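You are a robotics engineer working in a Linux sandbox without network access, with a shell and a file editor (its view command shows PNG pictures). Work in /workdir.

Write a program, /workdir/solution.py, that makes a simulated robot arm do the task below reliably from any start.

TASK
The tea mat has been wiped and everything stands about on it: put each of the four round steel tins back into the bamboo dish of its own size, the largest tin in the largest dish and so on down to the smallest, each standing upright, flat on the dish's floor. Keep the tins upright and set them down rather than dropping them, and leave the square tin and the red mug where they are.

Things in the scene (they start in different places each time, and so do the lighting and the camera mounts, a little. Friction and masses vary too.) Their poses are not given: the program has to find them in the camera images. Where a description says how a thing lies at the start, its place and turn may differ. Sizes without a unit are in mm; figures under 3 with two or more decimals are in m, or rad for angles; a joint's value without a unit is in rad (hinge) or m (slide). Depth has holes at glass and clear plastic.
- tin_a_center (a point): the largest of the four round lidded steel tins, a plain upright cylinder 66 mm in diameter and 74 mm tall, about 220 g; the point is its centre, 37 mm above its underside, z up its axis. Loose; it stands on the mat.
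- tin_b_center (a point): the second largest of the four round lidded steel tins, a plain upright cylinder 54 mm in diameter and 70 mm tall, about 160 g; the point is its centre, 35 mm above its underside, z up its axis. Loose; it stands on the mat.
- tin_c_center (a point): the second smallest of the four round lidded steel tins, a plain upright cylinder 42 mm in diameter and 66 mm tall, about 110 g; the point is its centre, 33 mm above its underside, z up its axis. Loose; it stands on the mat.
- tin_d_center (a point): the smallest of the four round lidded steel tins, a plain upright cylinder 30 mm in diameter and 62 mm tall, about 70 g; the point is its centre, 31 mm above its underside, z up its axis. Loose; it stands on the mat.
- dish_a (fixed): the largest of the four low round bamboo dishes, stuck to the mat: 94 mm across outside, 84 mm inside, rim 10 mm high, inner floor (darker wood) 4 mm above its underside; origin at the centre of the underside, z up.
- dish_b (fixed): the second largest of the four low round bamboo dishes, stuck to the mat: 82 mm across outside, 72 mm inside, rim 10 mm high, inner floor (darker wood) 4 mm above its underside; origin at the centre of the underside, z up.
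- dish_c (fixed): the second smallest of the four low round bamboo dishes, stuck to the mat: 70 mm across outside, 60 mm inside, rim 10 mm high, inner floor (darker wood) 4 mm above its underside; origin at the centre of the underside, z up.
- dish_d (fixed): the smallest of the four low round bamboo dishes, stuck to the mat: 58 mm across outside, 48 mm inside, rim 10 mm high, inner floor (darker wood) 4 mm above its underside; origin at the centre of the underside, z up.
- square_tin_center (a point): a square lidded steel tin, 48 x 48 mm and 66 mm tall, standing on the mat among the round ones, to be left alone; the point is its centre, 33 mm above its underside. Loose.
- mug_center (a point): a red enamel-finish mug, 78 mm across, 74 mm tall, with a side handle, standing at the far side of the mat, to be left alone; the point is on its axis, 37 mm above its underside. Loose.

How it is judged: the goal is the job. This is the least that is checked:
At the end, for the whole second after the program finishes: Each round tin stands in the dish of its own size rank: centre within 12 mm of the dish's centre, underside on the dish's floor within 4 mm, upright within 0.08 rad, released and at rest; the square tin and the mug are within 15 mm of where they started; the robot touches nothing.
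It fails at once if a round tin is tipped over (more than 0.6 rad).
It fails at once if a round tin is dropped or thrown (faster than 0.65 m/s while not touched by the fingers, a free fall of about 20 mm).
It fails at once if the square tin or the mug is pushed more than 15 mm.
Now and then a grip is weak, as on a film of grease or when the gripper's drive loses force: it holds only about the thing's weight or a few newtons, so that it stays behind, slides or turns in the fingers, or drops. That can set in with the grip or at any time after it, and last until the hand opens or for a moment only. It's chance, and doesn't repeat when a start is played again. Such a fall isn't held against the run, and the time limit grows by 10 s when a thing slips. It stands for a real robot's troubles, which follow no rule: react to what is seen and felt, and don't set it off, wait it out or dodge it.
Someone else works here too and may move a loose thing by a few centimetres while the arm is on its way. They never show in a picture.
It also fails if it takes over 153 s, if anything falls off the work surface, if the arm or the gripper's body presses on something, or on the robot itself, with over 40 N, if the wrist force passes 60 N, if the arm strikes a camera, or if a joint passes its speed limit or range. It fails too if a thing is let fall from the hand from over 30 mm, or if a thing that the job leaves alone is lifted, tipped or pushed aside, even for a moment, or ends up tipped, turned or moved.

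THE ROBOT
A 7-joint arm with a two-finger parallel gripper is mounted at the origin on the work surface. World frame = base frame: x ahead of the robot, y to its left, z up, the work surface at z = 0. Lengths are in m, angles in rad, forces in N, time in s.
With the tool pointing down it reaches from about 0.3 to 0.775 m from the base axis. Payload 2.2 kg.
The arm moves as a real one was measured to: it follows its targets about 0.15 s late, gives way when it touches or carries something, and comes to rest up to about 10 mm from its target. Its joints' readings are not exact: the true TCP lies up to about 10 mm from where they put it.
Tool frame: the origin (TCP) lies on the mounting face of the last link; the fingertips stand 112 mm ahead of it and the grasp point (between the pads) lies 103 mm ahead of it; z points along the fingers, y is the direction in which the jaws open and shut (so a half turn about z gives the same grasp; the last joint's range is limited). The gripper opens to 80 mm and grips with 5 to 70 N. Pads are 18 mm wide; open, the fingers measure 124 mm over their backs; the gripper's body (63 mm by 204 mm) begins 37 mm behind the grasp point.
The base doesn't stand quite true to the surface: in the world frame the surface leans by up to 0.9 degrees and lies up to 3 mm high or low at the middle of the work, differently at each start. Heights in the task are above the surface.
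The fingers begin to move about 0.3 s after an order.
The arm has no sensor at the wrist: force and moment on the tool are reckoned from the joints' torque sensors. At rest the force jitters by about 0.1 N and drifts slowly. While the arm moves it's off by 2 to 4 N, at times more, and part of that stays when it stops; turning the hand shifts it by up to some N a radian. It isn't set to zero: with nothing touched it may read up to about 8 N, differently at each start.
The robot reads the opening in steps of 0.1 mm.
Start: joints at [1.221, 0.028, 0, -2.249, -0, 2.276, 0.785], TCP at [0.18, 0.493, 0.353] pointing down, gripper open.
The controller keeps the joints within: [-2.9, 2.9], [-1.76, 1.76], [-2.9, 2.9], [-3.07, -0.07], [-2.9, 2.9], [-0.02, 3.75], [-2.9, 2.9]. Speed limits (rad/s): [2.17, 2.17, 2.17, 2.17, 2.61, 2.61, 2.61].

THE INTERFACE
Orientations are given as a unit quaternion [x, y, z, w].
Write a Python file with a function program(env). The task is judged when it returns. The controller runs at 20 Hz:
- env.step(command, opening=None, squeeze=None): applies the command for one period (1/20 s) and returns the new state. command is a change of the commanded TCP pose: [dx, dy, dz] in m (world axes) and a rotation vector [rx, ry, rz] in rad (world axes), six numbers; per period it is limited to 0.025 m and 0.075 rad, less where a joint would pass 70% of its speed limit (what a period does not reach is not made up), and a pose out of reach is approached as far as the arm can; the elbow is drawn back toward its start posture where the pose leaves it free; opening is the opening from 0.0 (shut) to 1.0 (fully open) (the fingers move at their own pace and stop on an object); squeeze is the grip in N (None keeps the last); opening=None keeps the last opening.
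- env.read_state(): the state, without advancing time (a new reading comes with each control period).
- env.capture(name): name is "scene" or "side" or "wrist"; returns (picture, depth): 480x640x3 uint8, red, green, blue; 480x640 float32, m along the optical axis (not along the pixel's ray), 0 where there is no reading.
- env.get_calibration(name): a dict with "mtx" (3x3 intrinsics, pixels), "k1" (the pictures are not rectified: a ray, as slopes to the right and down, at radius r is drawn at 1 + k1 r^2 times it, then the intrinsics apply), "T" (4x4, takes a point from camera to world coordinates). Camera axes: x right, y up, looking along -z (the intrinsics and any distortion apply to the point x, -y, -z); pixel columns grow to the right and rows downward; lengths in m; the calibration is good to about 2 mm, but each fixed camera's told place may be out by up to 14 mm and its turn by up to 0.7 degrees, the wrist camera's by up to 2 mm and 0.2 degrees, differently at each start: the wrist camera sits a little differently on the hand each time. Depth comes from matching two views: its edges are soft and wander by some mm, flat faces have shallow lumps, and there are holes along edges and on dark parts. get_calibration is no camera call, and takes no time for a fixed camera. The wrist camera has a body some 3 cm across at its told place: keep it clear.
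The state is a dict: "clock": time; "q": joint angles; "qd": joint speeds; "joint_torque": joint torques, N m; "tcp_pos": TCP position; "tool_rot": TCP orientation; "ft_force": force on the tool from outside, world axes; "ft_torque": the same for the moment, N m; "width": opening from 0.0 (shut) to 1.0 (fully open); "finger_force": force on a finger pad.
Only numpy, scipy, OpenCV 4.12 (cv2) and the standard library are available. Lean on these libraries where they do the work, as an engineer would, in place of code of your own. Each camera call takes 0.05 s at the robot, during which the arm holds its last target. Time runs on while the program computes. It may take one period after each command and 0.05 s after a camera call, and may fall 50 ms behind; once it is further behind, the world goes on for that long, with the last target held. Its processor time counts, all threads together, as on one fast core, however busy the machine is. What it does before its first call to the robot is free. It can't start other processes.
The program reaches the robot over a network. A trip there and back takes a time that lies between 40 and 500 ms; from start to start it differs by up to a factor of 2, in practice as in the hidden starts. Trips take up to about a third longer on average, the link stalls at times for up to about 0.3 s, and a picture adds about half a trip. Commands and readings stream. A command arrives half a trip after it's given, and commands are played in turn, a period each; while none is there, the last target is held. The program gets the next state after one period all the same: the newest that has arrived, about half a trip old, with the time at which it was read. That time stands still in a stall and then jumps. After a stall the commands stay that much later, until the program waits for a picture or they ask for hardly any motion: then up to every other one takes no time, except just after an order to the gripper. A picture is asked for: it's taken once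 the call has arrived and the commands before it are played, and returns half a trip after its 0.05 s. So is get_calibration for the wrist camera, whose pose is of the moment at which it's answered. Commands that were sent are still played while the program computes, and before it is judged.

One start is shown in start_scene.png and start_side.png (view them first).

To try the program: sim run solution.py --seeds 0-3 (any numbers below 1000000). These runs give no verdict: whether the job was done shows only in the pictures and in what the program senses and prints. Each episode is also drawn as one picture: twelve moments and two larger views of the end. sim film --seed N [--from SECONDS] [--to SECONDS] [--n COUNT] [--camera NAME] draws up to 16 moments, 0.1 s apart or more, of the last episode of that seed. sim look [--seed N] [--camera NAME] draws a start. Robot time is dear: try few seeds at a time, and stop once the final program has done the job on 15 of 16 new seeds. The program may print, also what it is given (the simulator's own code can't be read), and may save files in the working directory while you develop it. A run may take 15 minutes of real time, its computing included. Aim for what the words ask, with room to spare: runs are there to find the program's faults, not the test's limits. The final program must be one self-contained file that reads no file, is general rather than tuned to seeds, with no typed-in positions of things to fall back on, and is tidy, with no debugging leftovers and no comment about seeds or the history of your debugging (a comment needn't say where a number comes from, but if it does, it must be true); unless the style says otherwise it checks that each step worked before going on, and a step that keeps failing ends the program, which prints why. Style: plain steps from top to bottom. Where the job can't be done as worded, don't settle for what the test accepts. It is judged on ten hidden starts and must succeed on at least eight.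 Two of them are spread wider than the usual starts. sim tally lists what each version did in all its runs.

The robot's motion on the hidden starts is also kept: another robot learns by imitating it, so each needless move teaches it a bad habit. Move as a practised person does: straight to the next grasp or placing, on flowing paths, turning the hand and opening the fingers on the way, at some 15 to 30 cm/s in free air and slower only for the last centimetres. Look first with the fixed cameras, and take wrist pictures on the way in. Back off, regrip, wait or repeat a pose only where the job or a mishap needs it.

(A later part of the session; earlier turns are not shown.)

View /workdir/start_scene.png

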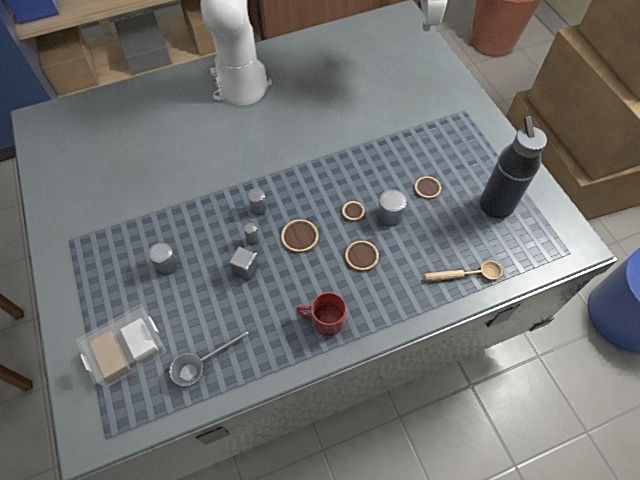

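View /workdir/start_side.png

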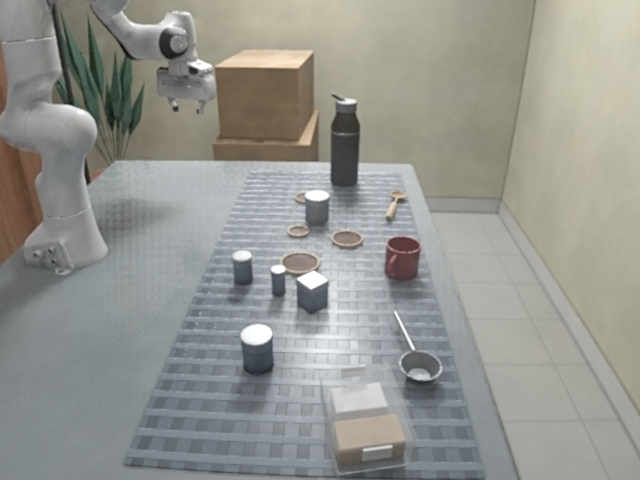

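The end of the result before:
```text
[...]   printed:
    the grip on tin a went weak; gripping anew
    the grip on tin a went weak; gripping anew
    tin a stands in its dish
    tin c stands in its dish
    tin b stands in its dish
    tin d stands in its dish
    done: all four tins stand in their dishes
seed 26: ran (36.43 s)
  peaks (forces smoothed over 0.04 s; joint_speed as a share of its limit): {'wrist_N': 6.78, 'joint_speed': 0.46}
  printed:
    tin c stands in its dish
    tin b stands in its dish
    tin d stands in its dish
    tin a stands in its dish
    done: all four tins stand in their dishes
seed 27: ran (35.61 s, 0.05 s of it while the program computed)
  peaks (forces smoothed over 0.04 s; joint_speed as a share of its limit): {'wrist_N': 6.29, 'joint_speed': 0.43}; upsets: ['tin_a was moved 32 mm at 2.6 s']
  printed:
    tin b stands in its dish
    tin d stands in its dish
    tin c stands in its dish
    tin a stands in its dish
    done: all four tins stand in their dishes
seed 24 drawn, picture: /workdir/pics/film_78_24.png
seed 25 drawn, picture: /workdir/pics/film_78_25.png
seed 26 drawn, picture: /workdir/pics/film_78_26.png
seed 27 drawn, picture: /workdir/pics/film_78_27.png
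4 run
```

```bash
cd /workdir && cat > ends.py <<'EOF'
import sys,cv2,glob,numpy as np,os
rows=[]
for s in sys.argv[1:]:
    f=max(glob.glob('pics/film_*_%s.png'%s),key=os.path.getmtime); im=cv2.imread(f)
    first=cv2.resize(im[:225,:300],(480,360)); last=cv2.resize(im[450:675,900:],(480,360))
    r=np.hstack([first,cv2.resize(im[675:,:600],(480,360)),cv2.resize(im[675:,600:],(480,360)),last])
    cv2.putText(r,s,(10,50),0,1.2,(0,0,255),3); rows.append(r)
cv2.imwrite('pics/ends.png',np.vstack(rows))
EOF
python3 ends.py 24 25 26 27
```

View /workdir/pics/ends.png

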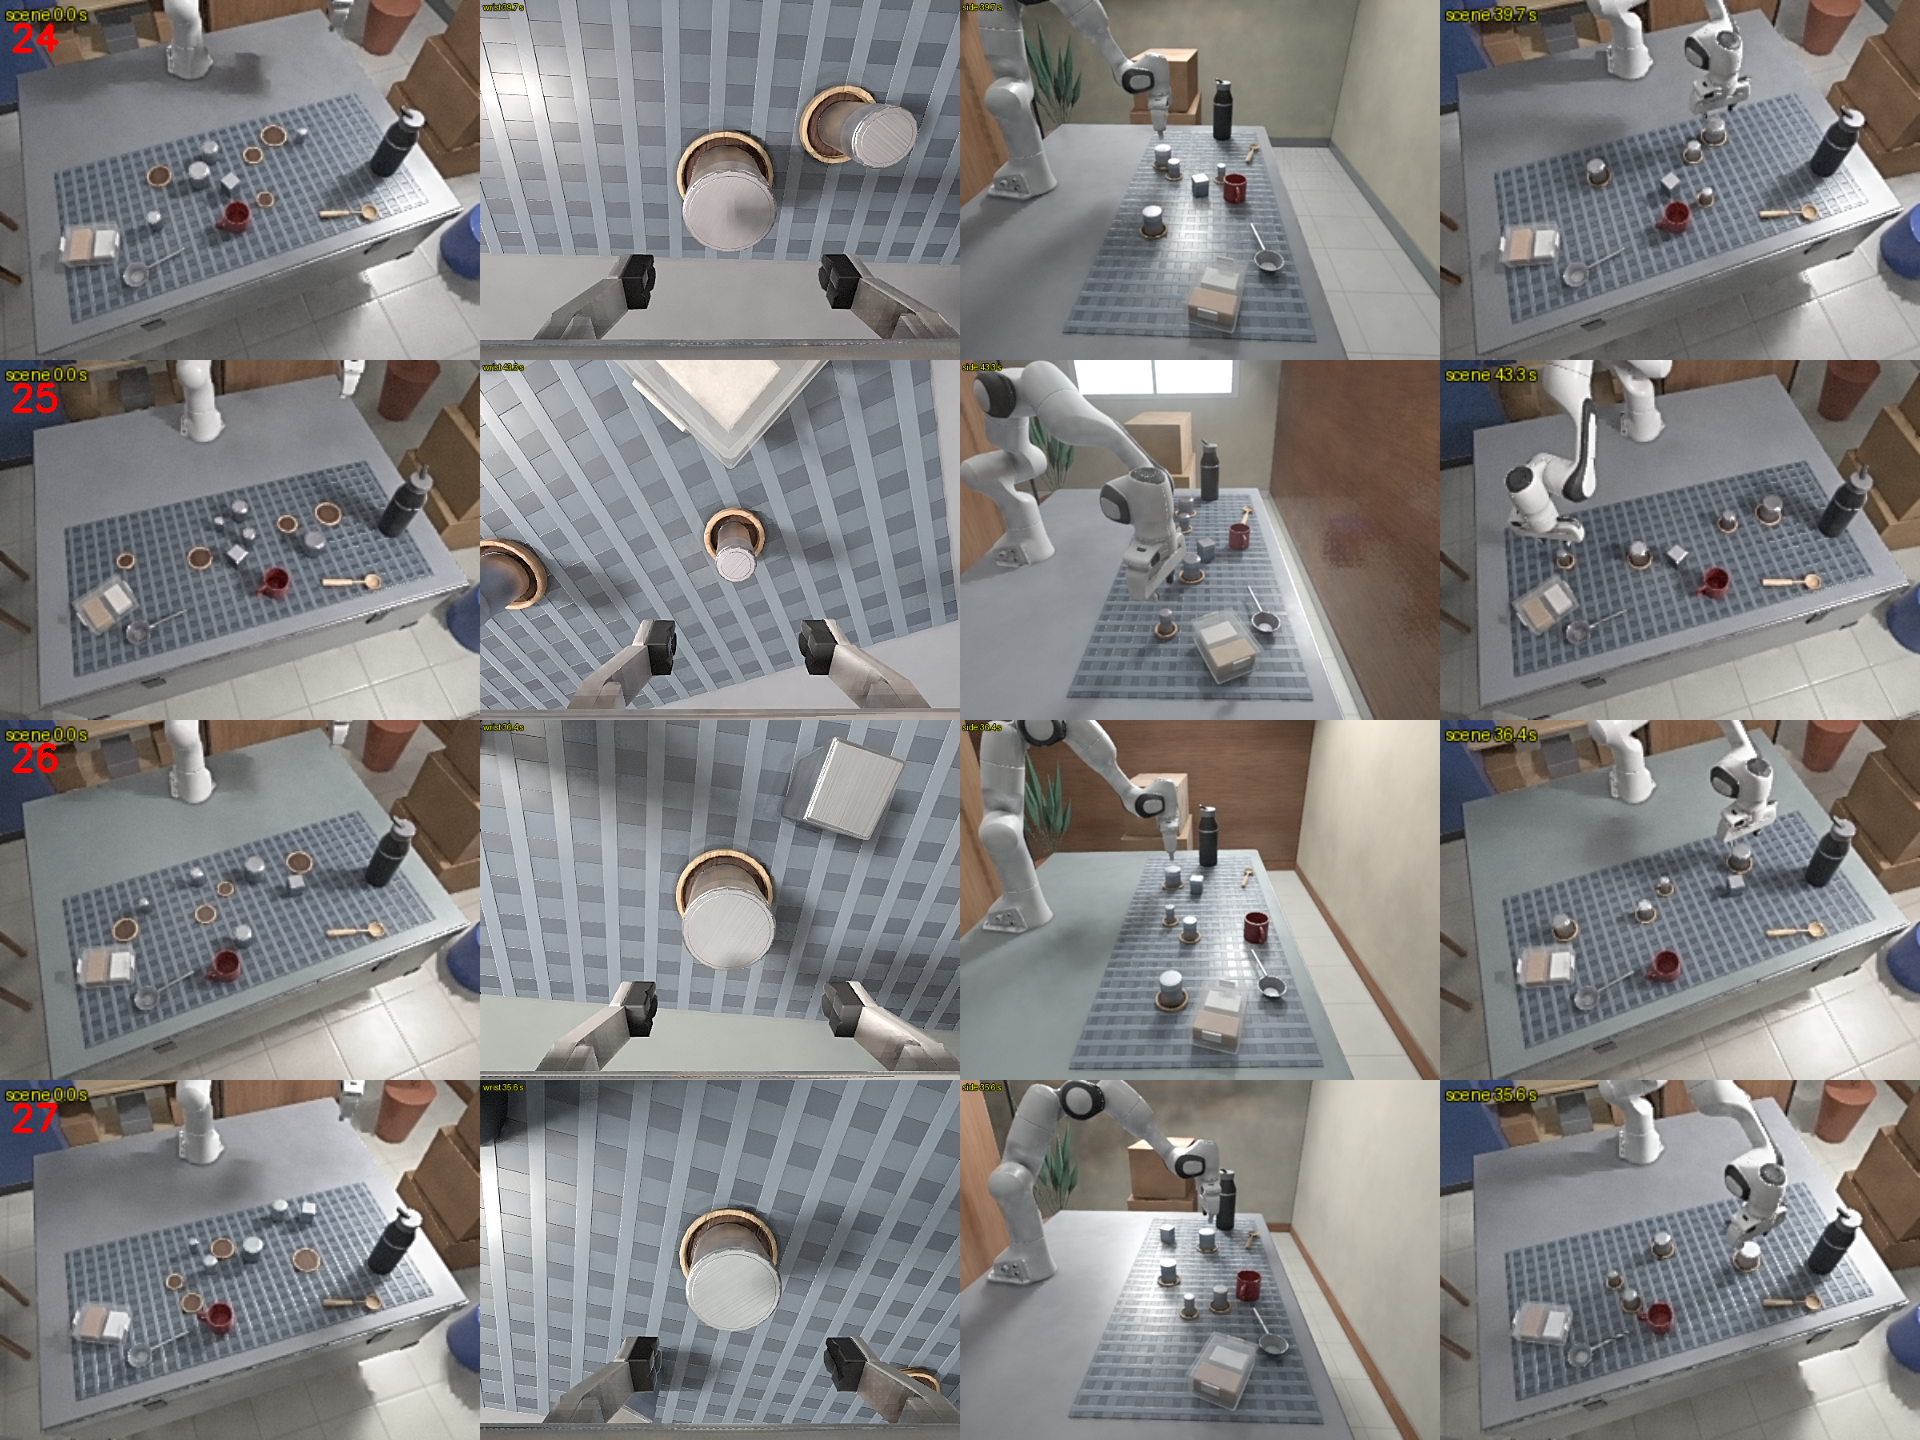

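```bash
cd /workdir && sim run solution.py --seeds 28-31 | grep -v "stands in its\|drawn\|printed"; python3 ends.py 28 29 30 31
```

View /workdir/pics/ends.png

```text
seed 28: ran (43.13 s)
  peaks (forces smoothed over 0.04 s; joint_speed as a share of its limit): {'wrist_N': 8.27, 'joint_speed': 0.4}
    tin c slipped out of the fingers; trying again
    done: all four tins stand in their dishes
seed 29: ran (34.12 s, 0.05 s of it while the program computed)
  peaks (forces smoothed over 0.04 s; joint_speed as a share of its limit): {'wrist_N': 8.21, 'joint_speed': 0.46}
    done: all four tins stand in their dishes
seed 30: ran (34.34 s)
  peaks (forces smoothed over 0.04 s; joint_speed as a share of its limit): {'wrist_N': 8.63, 'joint_speed': 0.34}
    done: all four tins stand in their dishes
seed 31: ran (39.09 s, 0.06 s of it while the program computed)
  peaks (forces smoothed over 0.04 s; joint_speed as a share of its limit): {'wrist_N': 8.78, 'joint_speed': 0.46}; upsets: ['tin_a was moved 18 mm at 1.8 s']
    tin c slipped out of the fingers; trying again
    done: all four tins stand in their dishes
4 run
```

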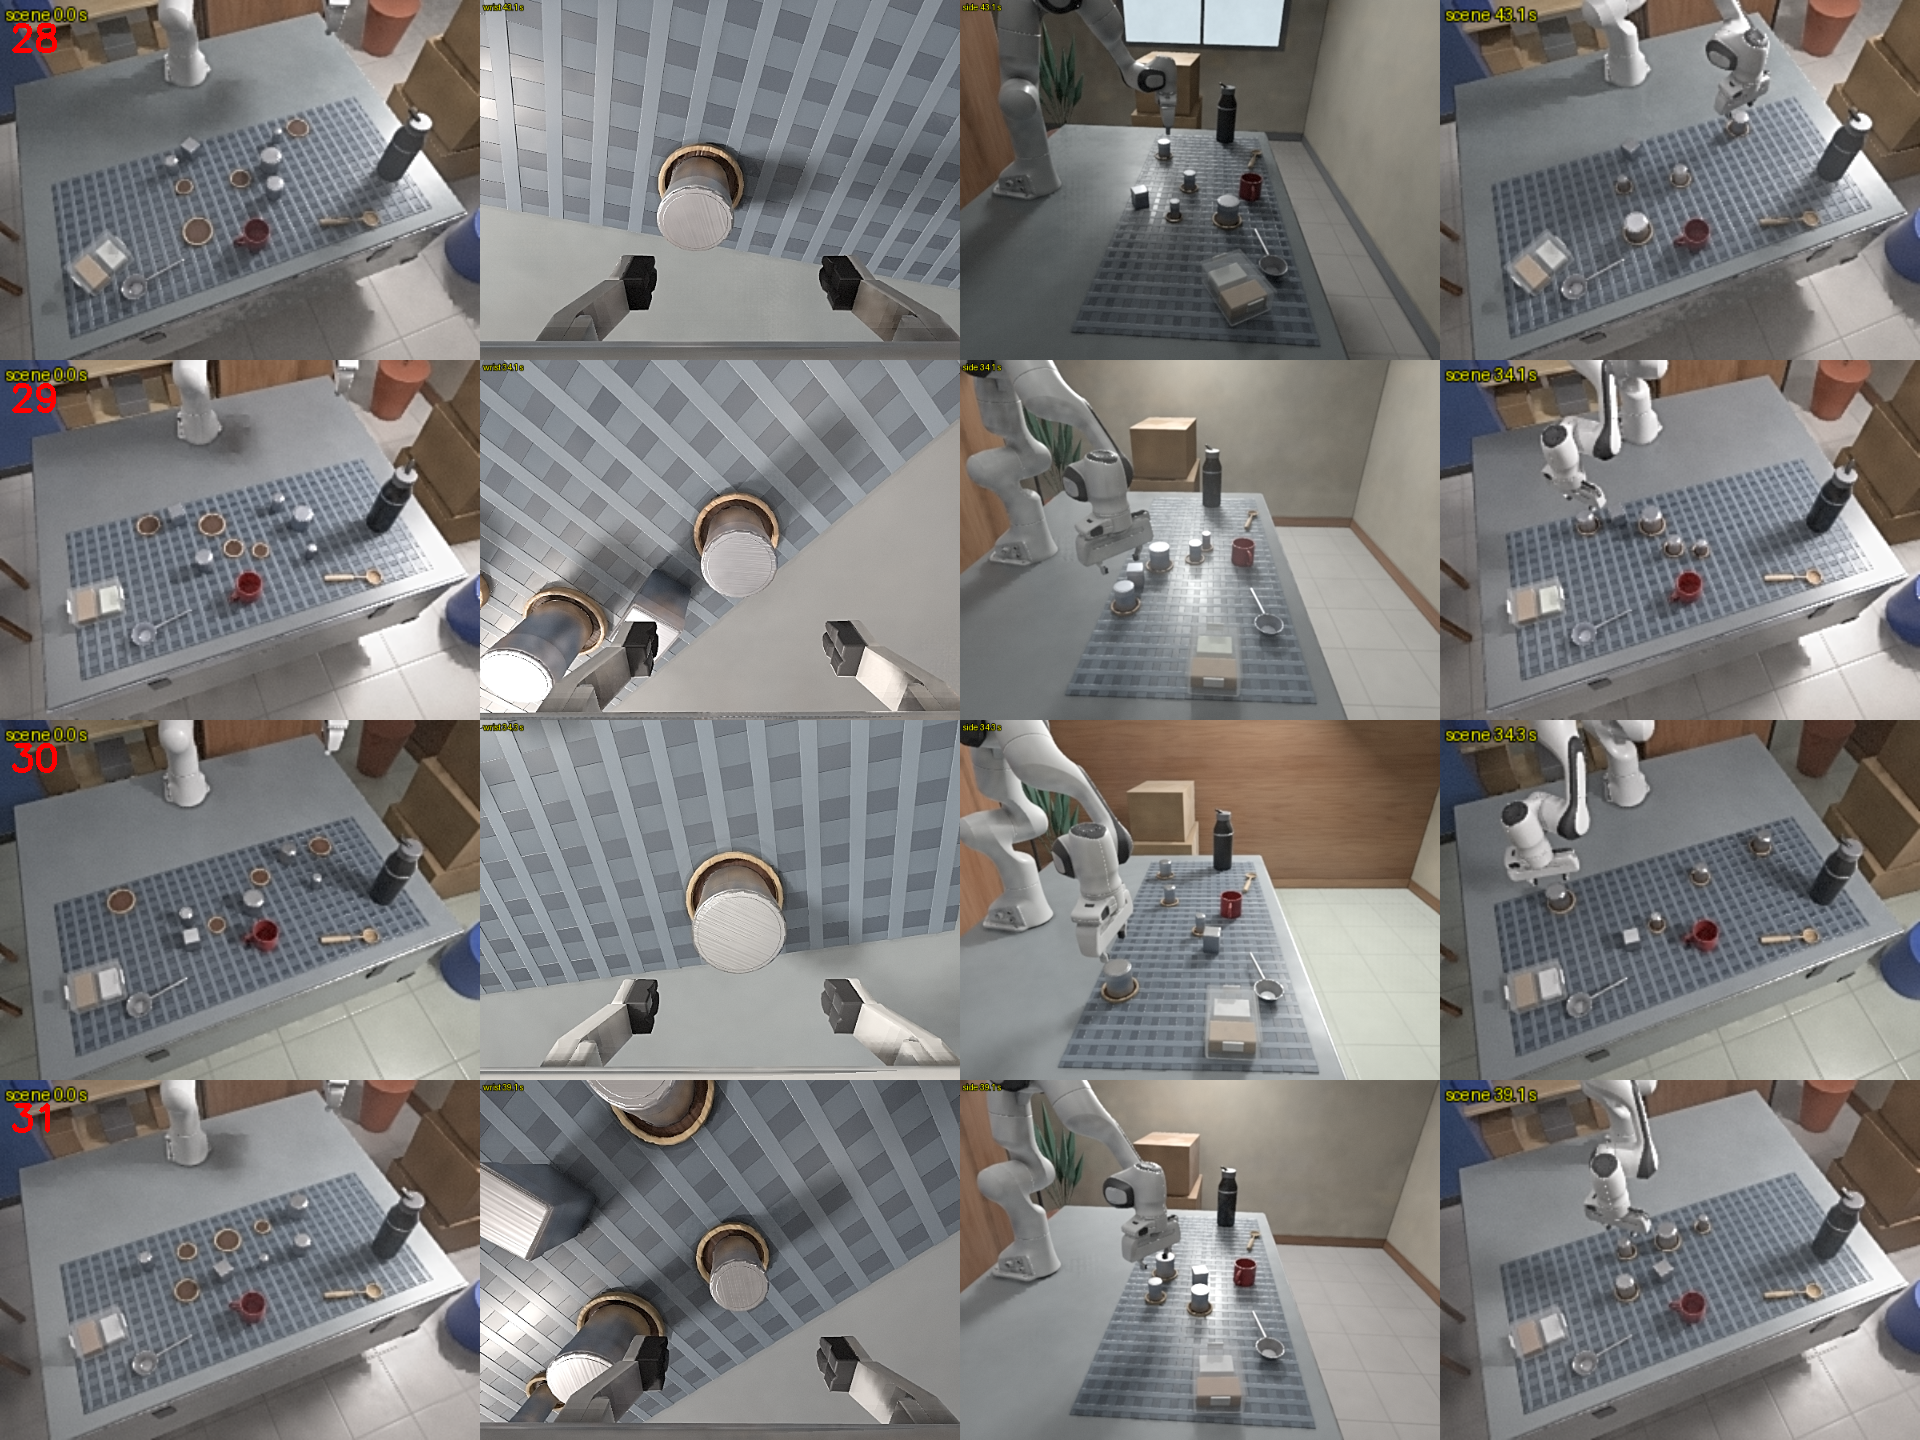

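```bash
cd /workdir && sim run solution.py --seeds 32-35 | grep -v "stands in its\|drawn\|printed"; python3 ends.py 32 33 34 35
```

View /workdir/pics/ends.png

```text
seed 32: ran (38.46 s, 0.07 s of it while the program computed)
  peaks (forces smoothed over 0.04 s; joint_speed as a share of its limit): {'wrist_N': 9.06, 'joint_speed': 0.33}
    done: all four tins stand in their dishes
seed 33: ran (36.89 s, 0.08 s of it while the program computed)
  peaks (forces smoothed over 0.04 s; joint_speed as a share of its limit): {'wrist_N': 8.47, 'joint_speed': 0.4}; upsets: ['tin_a was moved 18 mm at 7.1 s']
    done: all four tins stand in their dishes
seed 34: ran (35.57 s, 0.06 s of it while the program computed)
  peaks (forces smoothed over 0.04 s; joint_speed as a share of its limit): {'wrist_N': 5.88, 'joint_speed': 0.53}
    done: all four tins stand in their dishes
seed 35: ran (36.14 s, 0.1 s of it while the program computed)
  peaks (forces smoothed over 0.04 s; joint_speed as a share of its limit): {'wrist_N': 8.61, 'joint_speed': 0.45}; upsets: ['tin_a was moved 22 mm at 6.8 s']
    done: all four tins stand in their dishes
4 run
```

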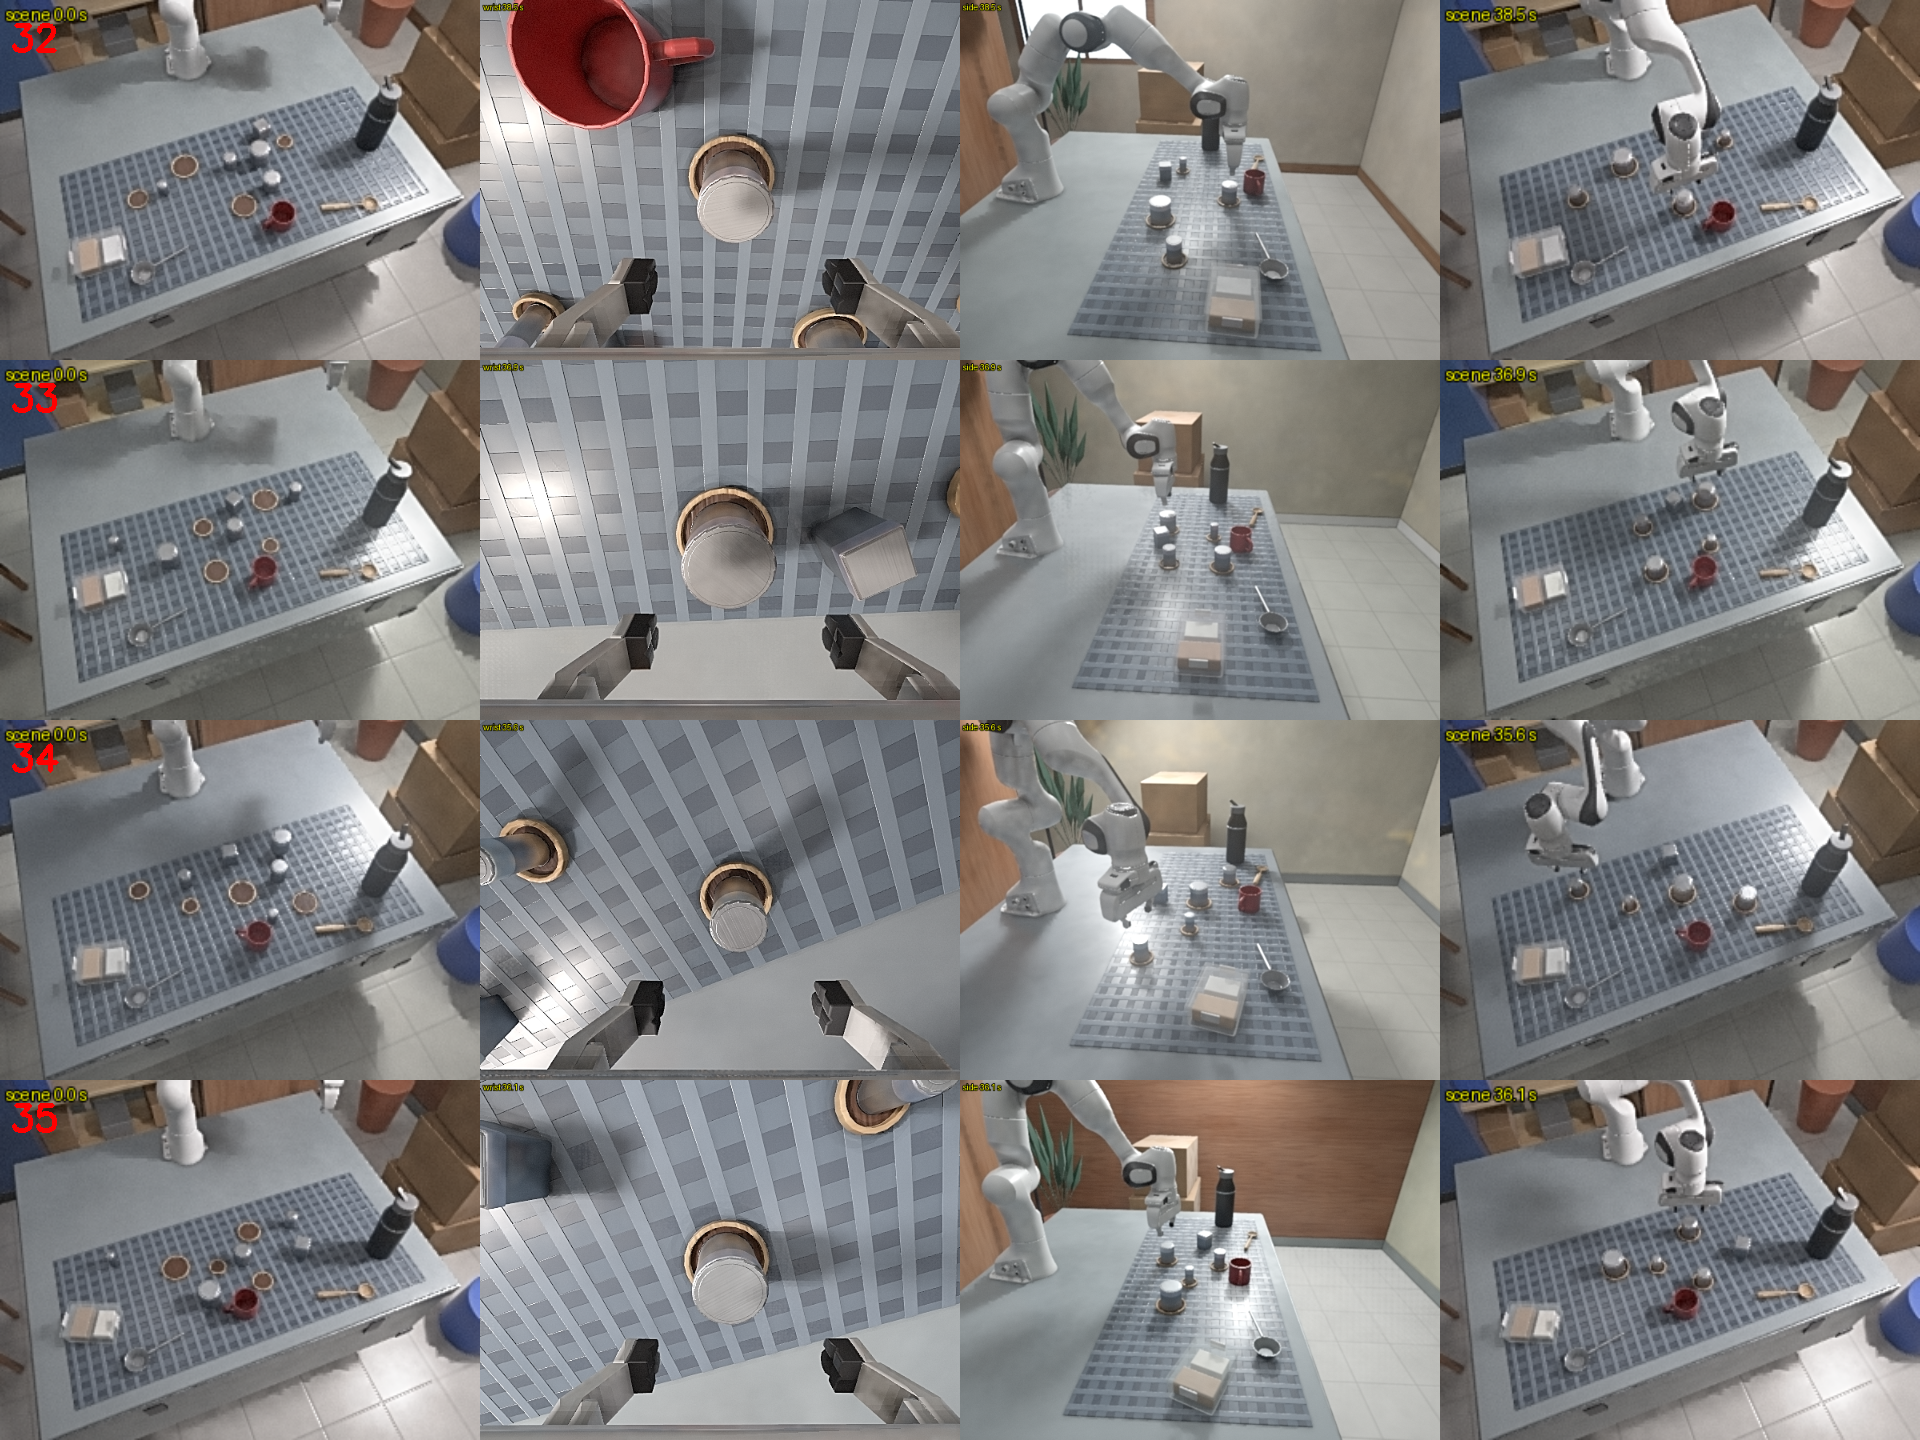

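```bash
cd /workdir && sim run solution.py --seeds 36-39 | grep -v "stands in its\|drawn\|printed"; python3 ends.py 36 37 38 39; sim tally | tail -5
```

View /workdir/pics/ends.png

```text
seed 36: ran (34.68 s, 0.06 s of it while the program computed)
  peaks (forces smoothed over 0.04 s; joint_speed as a share of its limit): {'wrist_N': 10.14, 'joint_speed': 0.52}
    done: all four tins stand in their dishes
seed 37: ran (45.35 s)
  peaks (forces smoothed over 0.04 s; joint_speed as a share of its limit): {'wrist_N': 11.88, 'joint_speed': 0.45}
    the grip on tin b went weak; gripping anew
    the grip on tin c went weak; gripping anew
    the grip on tin c went weak; gripping anew
    done: all four tins stand in their dishes
seed 38: ran (34.82 s)
  peaks (forces smoothed over 0.04 s; joint_speed as a share of its limit): {'wrist_N': 7.1, 'joint_speed': 0.39}; upsets: ['tin_a was moved 34 mm at 1.6 s']
    done: all four tins stand in their dishes
seed 39: ran (35.5 s, 0.06 s of it while the program computed)
  peaks (forces smoothed over 0.04 s; joint_speed as a share of its limit): {'wrist_N': 6.84, 'joint_speed': 0.31}
    done: all four tins stand in their dishes
4 run
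version 8, dev.py: 8 runs, on seeds 12-19; peak wrist force 8 N, highest fall 0 mm, largest shift of a thing to be left alone 0 mm
version 9, inj.py: 6 runs, on seeds 12-17; peak wrist force 6 N, highest fall 67 mm, largest shift of a thing to be left alone 0 mm
version 10, inj.py: 4 runs, on seeds 12-15; peak wrist force 24 N, highest fall 0 mm, largest shift of a thing to be left alone 0 mm
version 11, solution.py: 4 runs, on seeds 20-23; peak wrist force 17 N, highest fall 0 mm, largest shift of a thing to be left alone 0 mm
version 12, solution.py as it stands: 16 runs, on seeds 24-39; peak wrist force 12 N, highest fall 0 mm, largest shift of a thing to be left alone 0 mm
```

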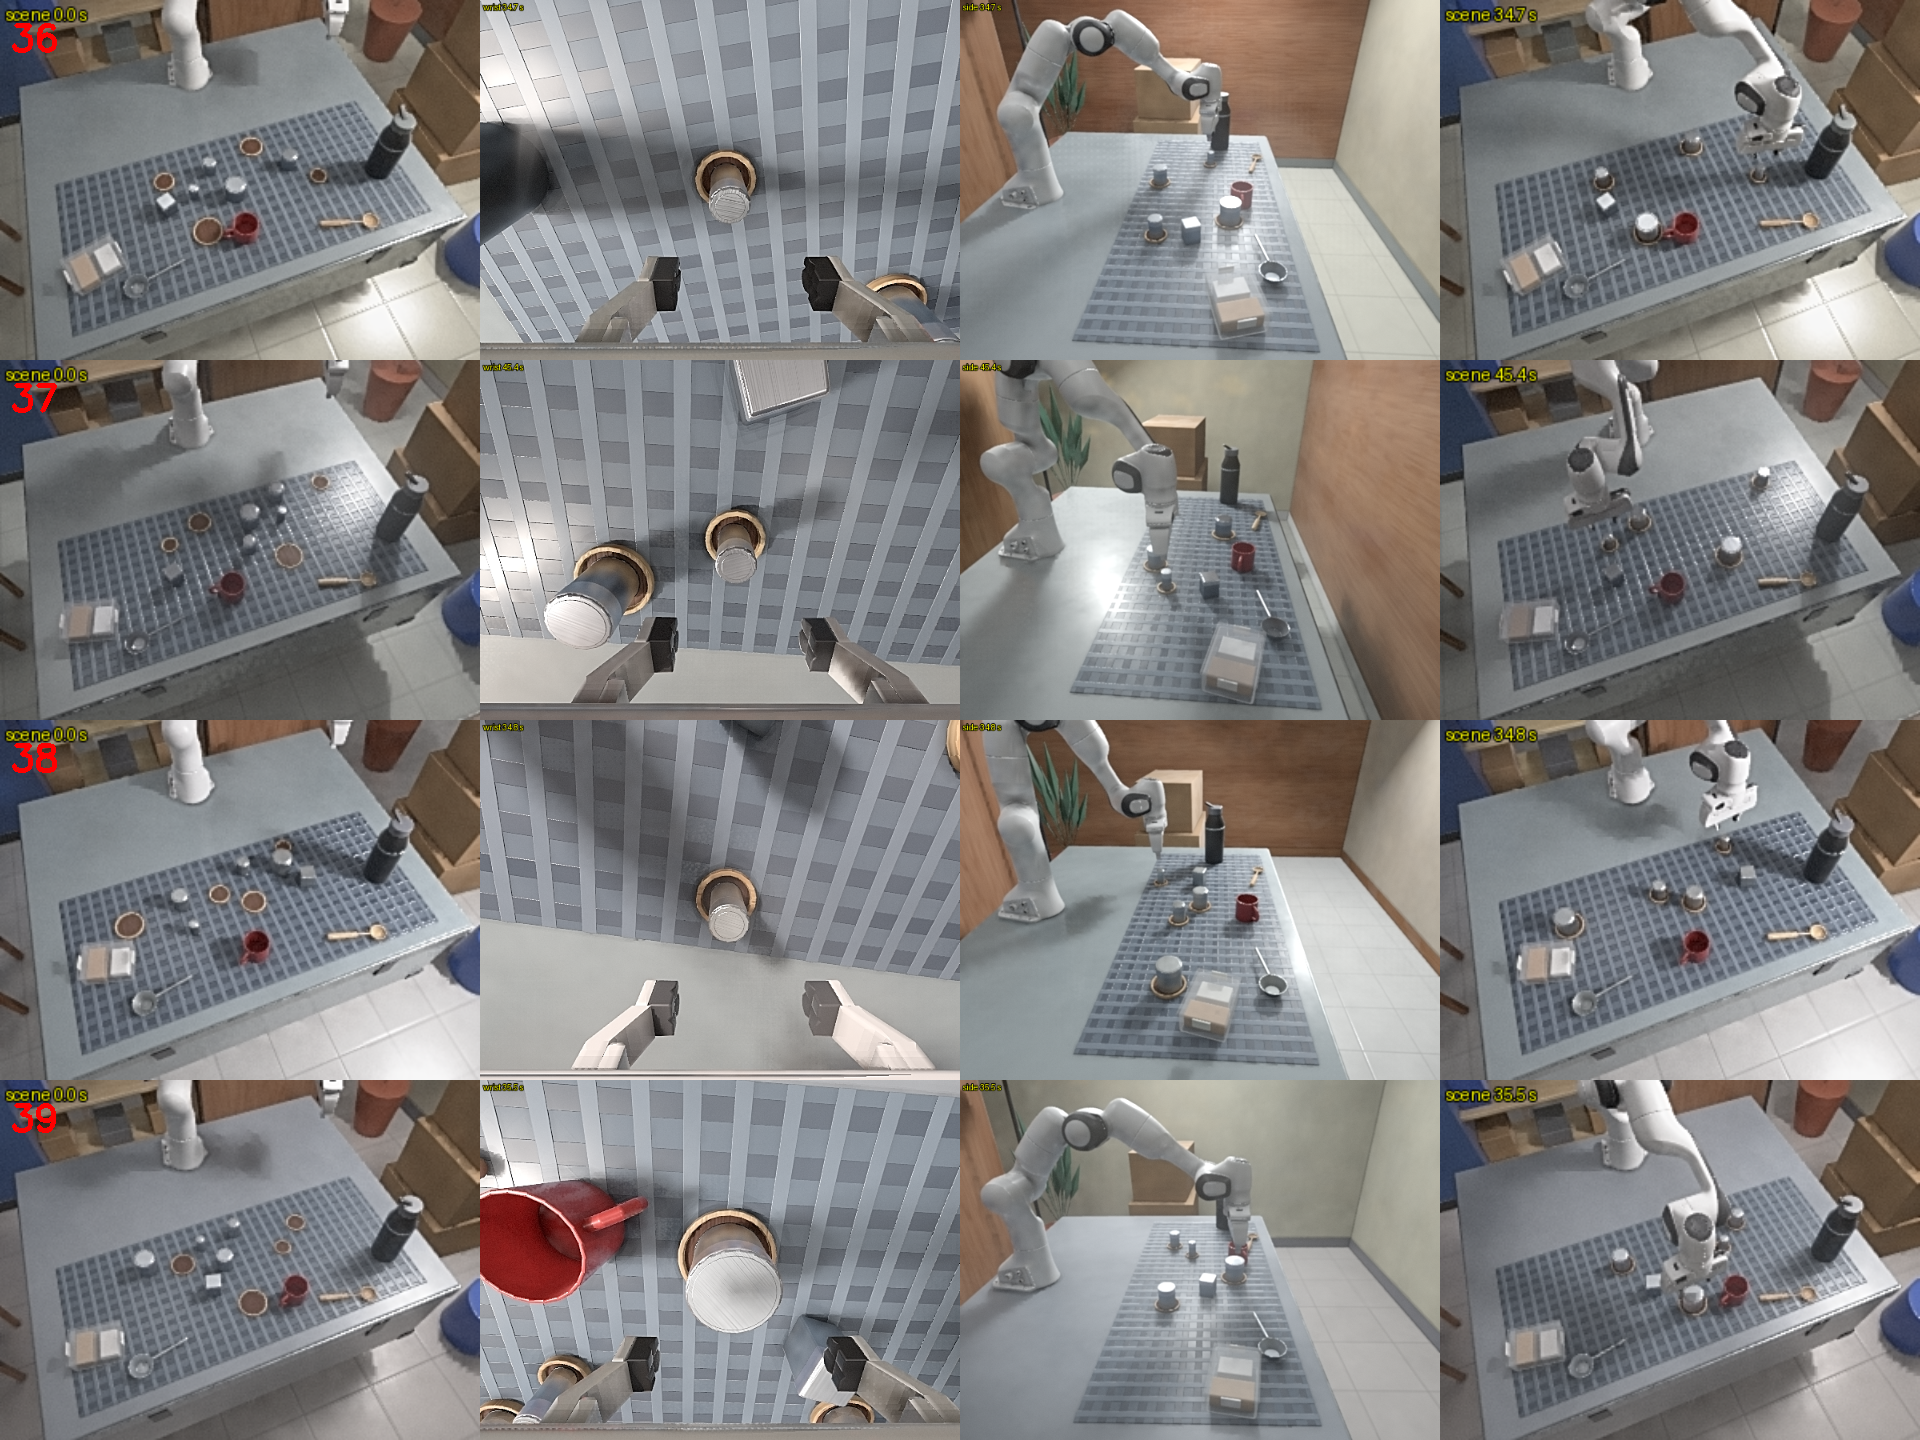

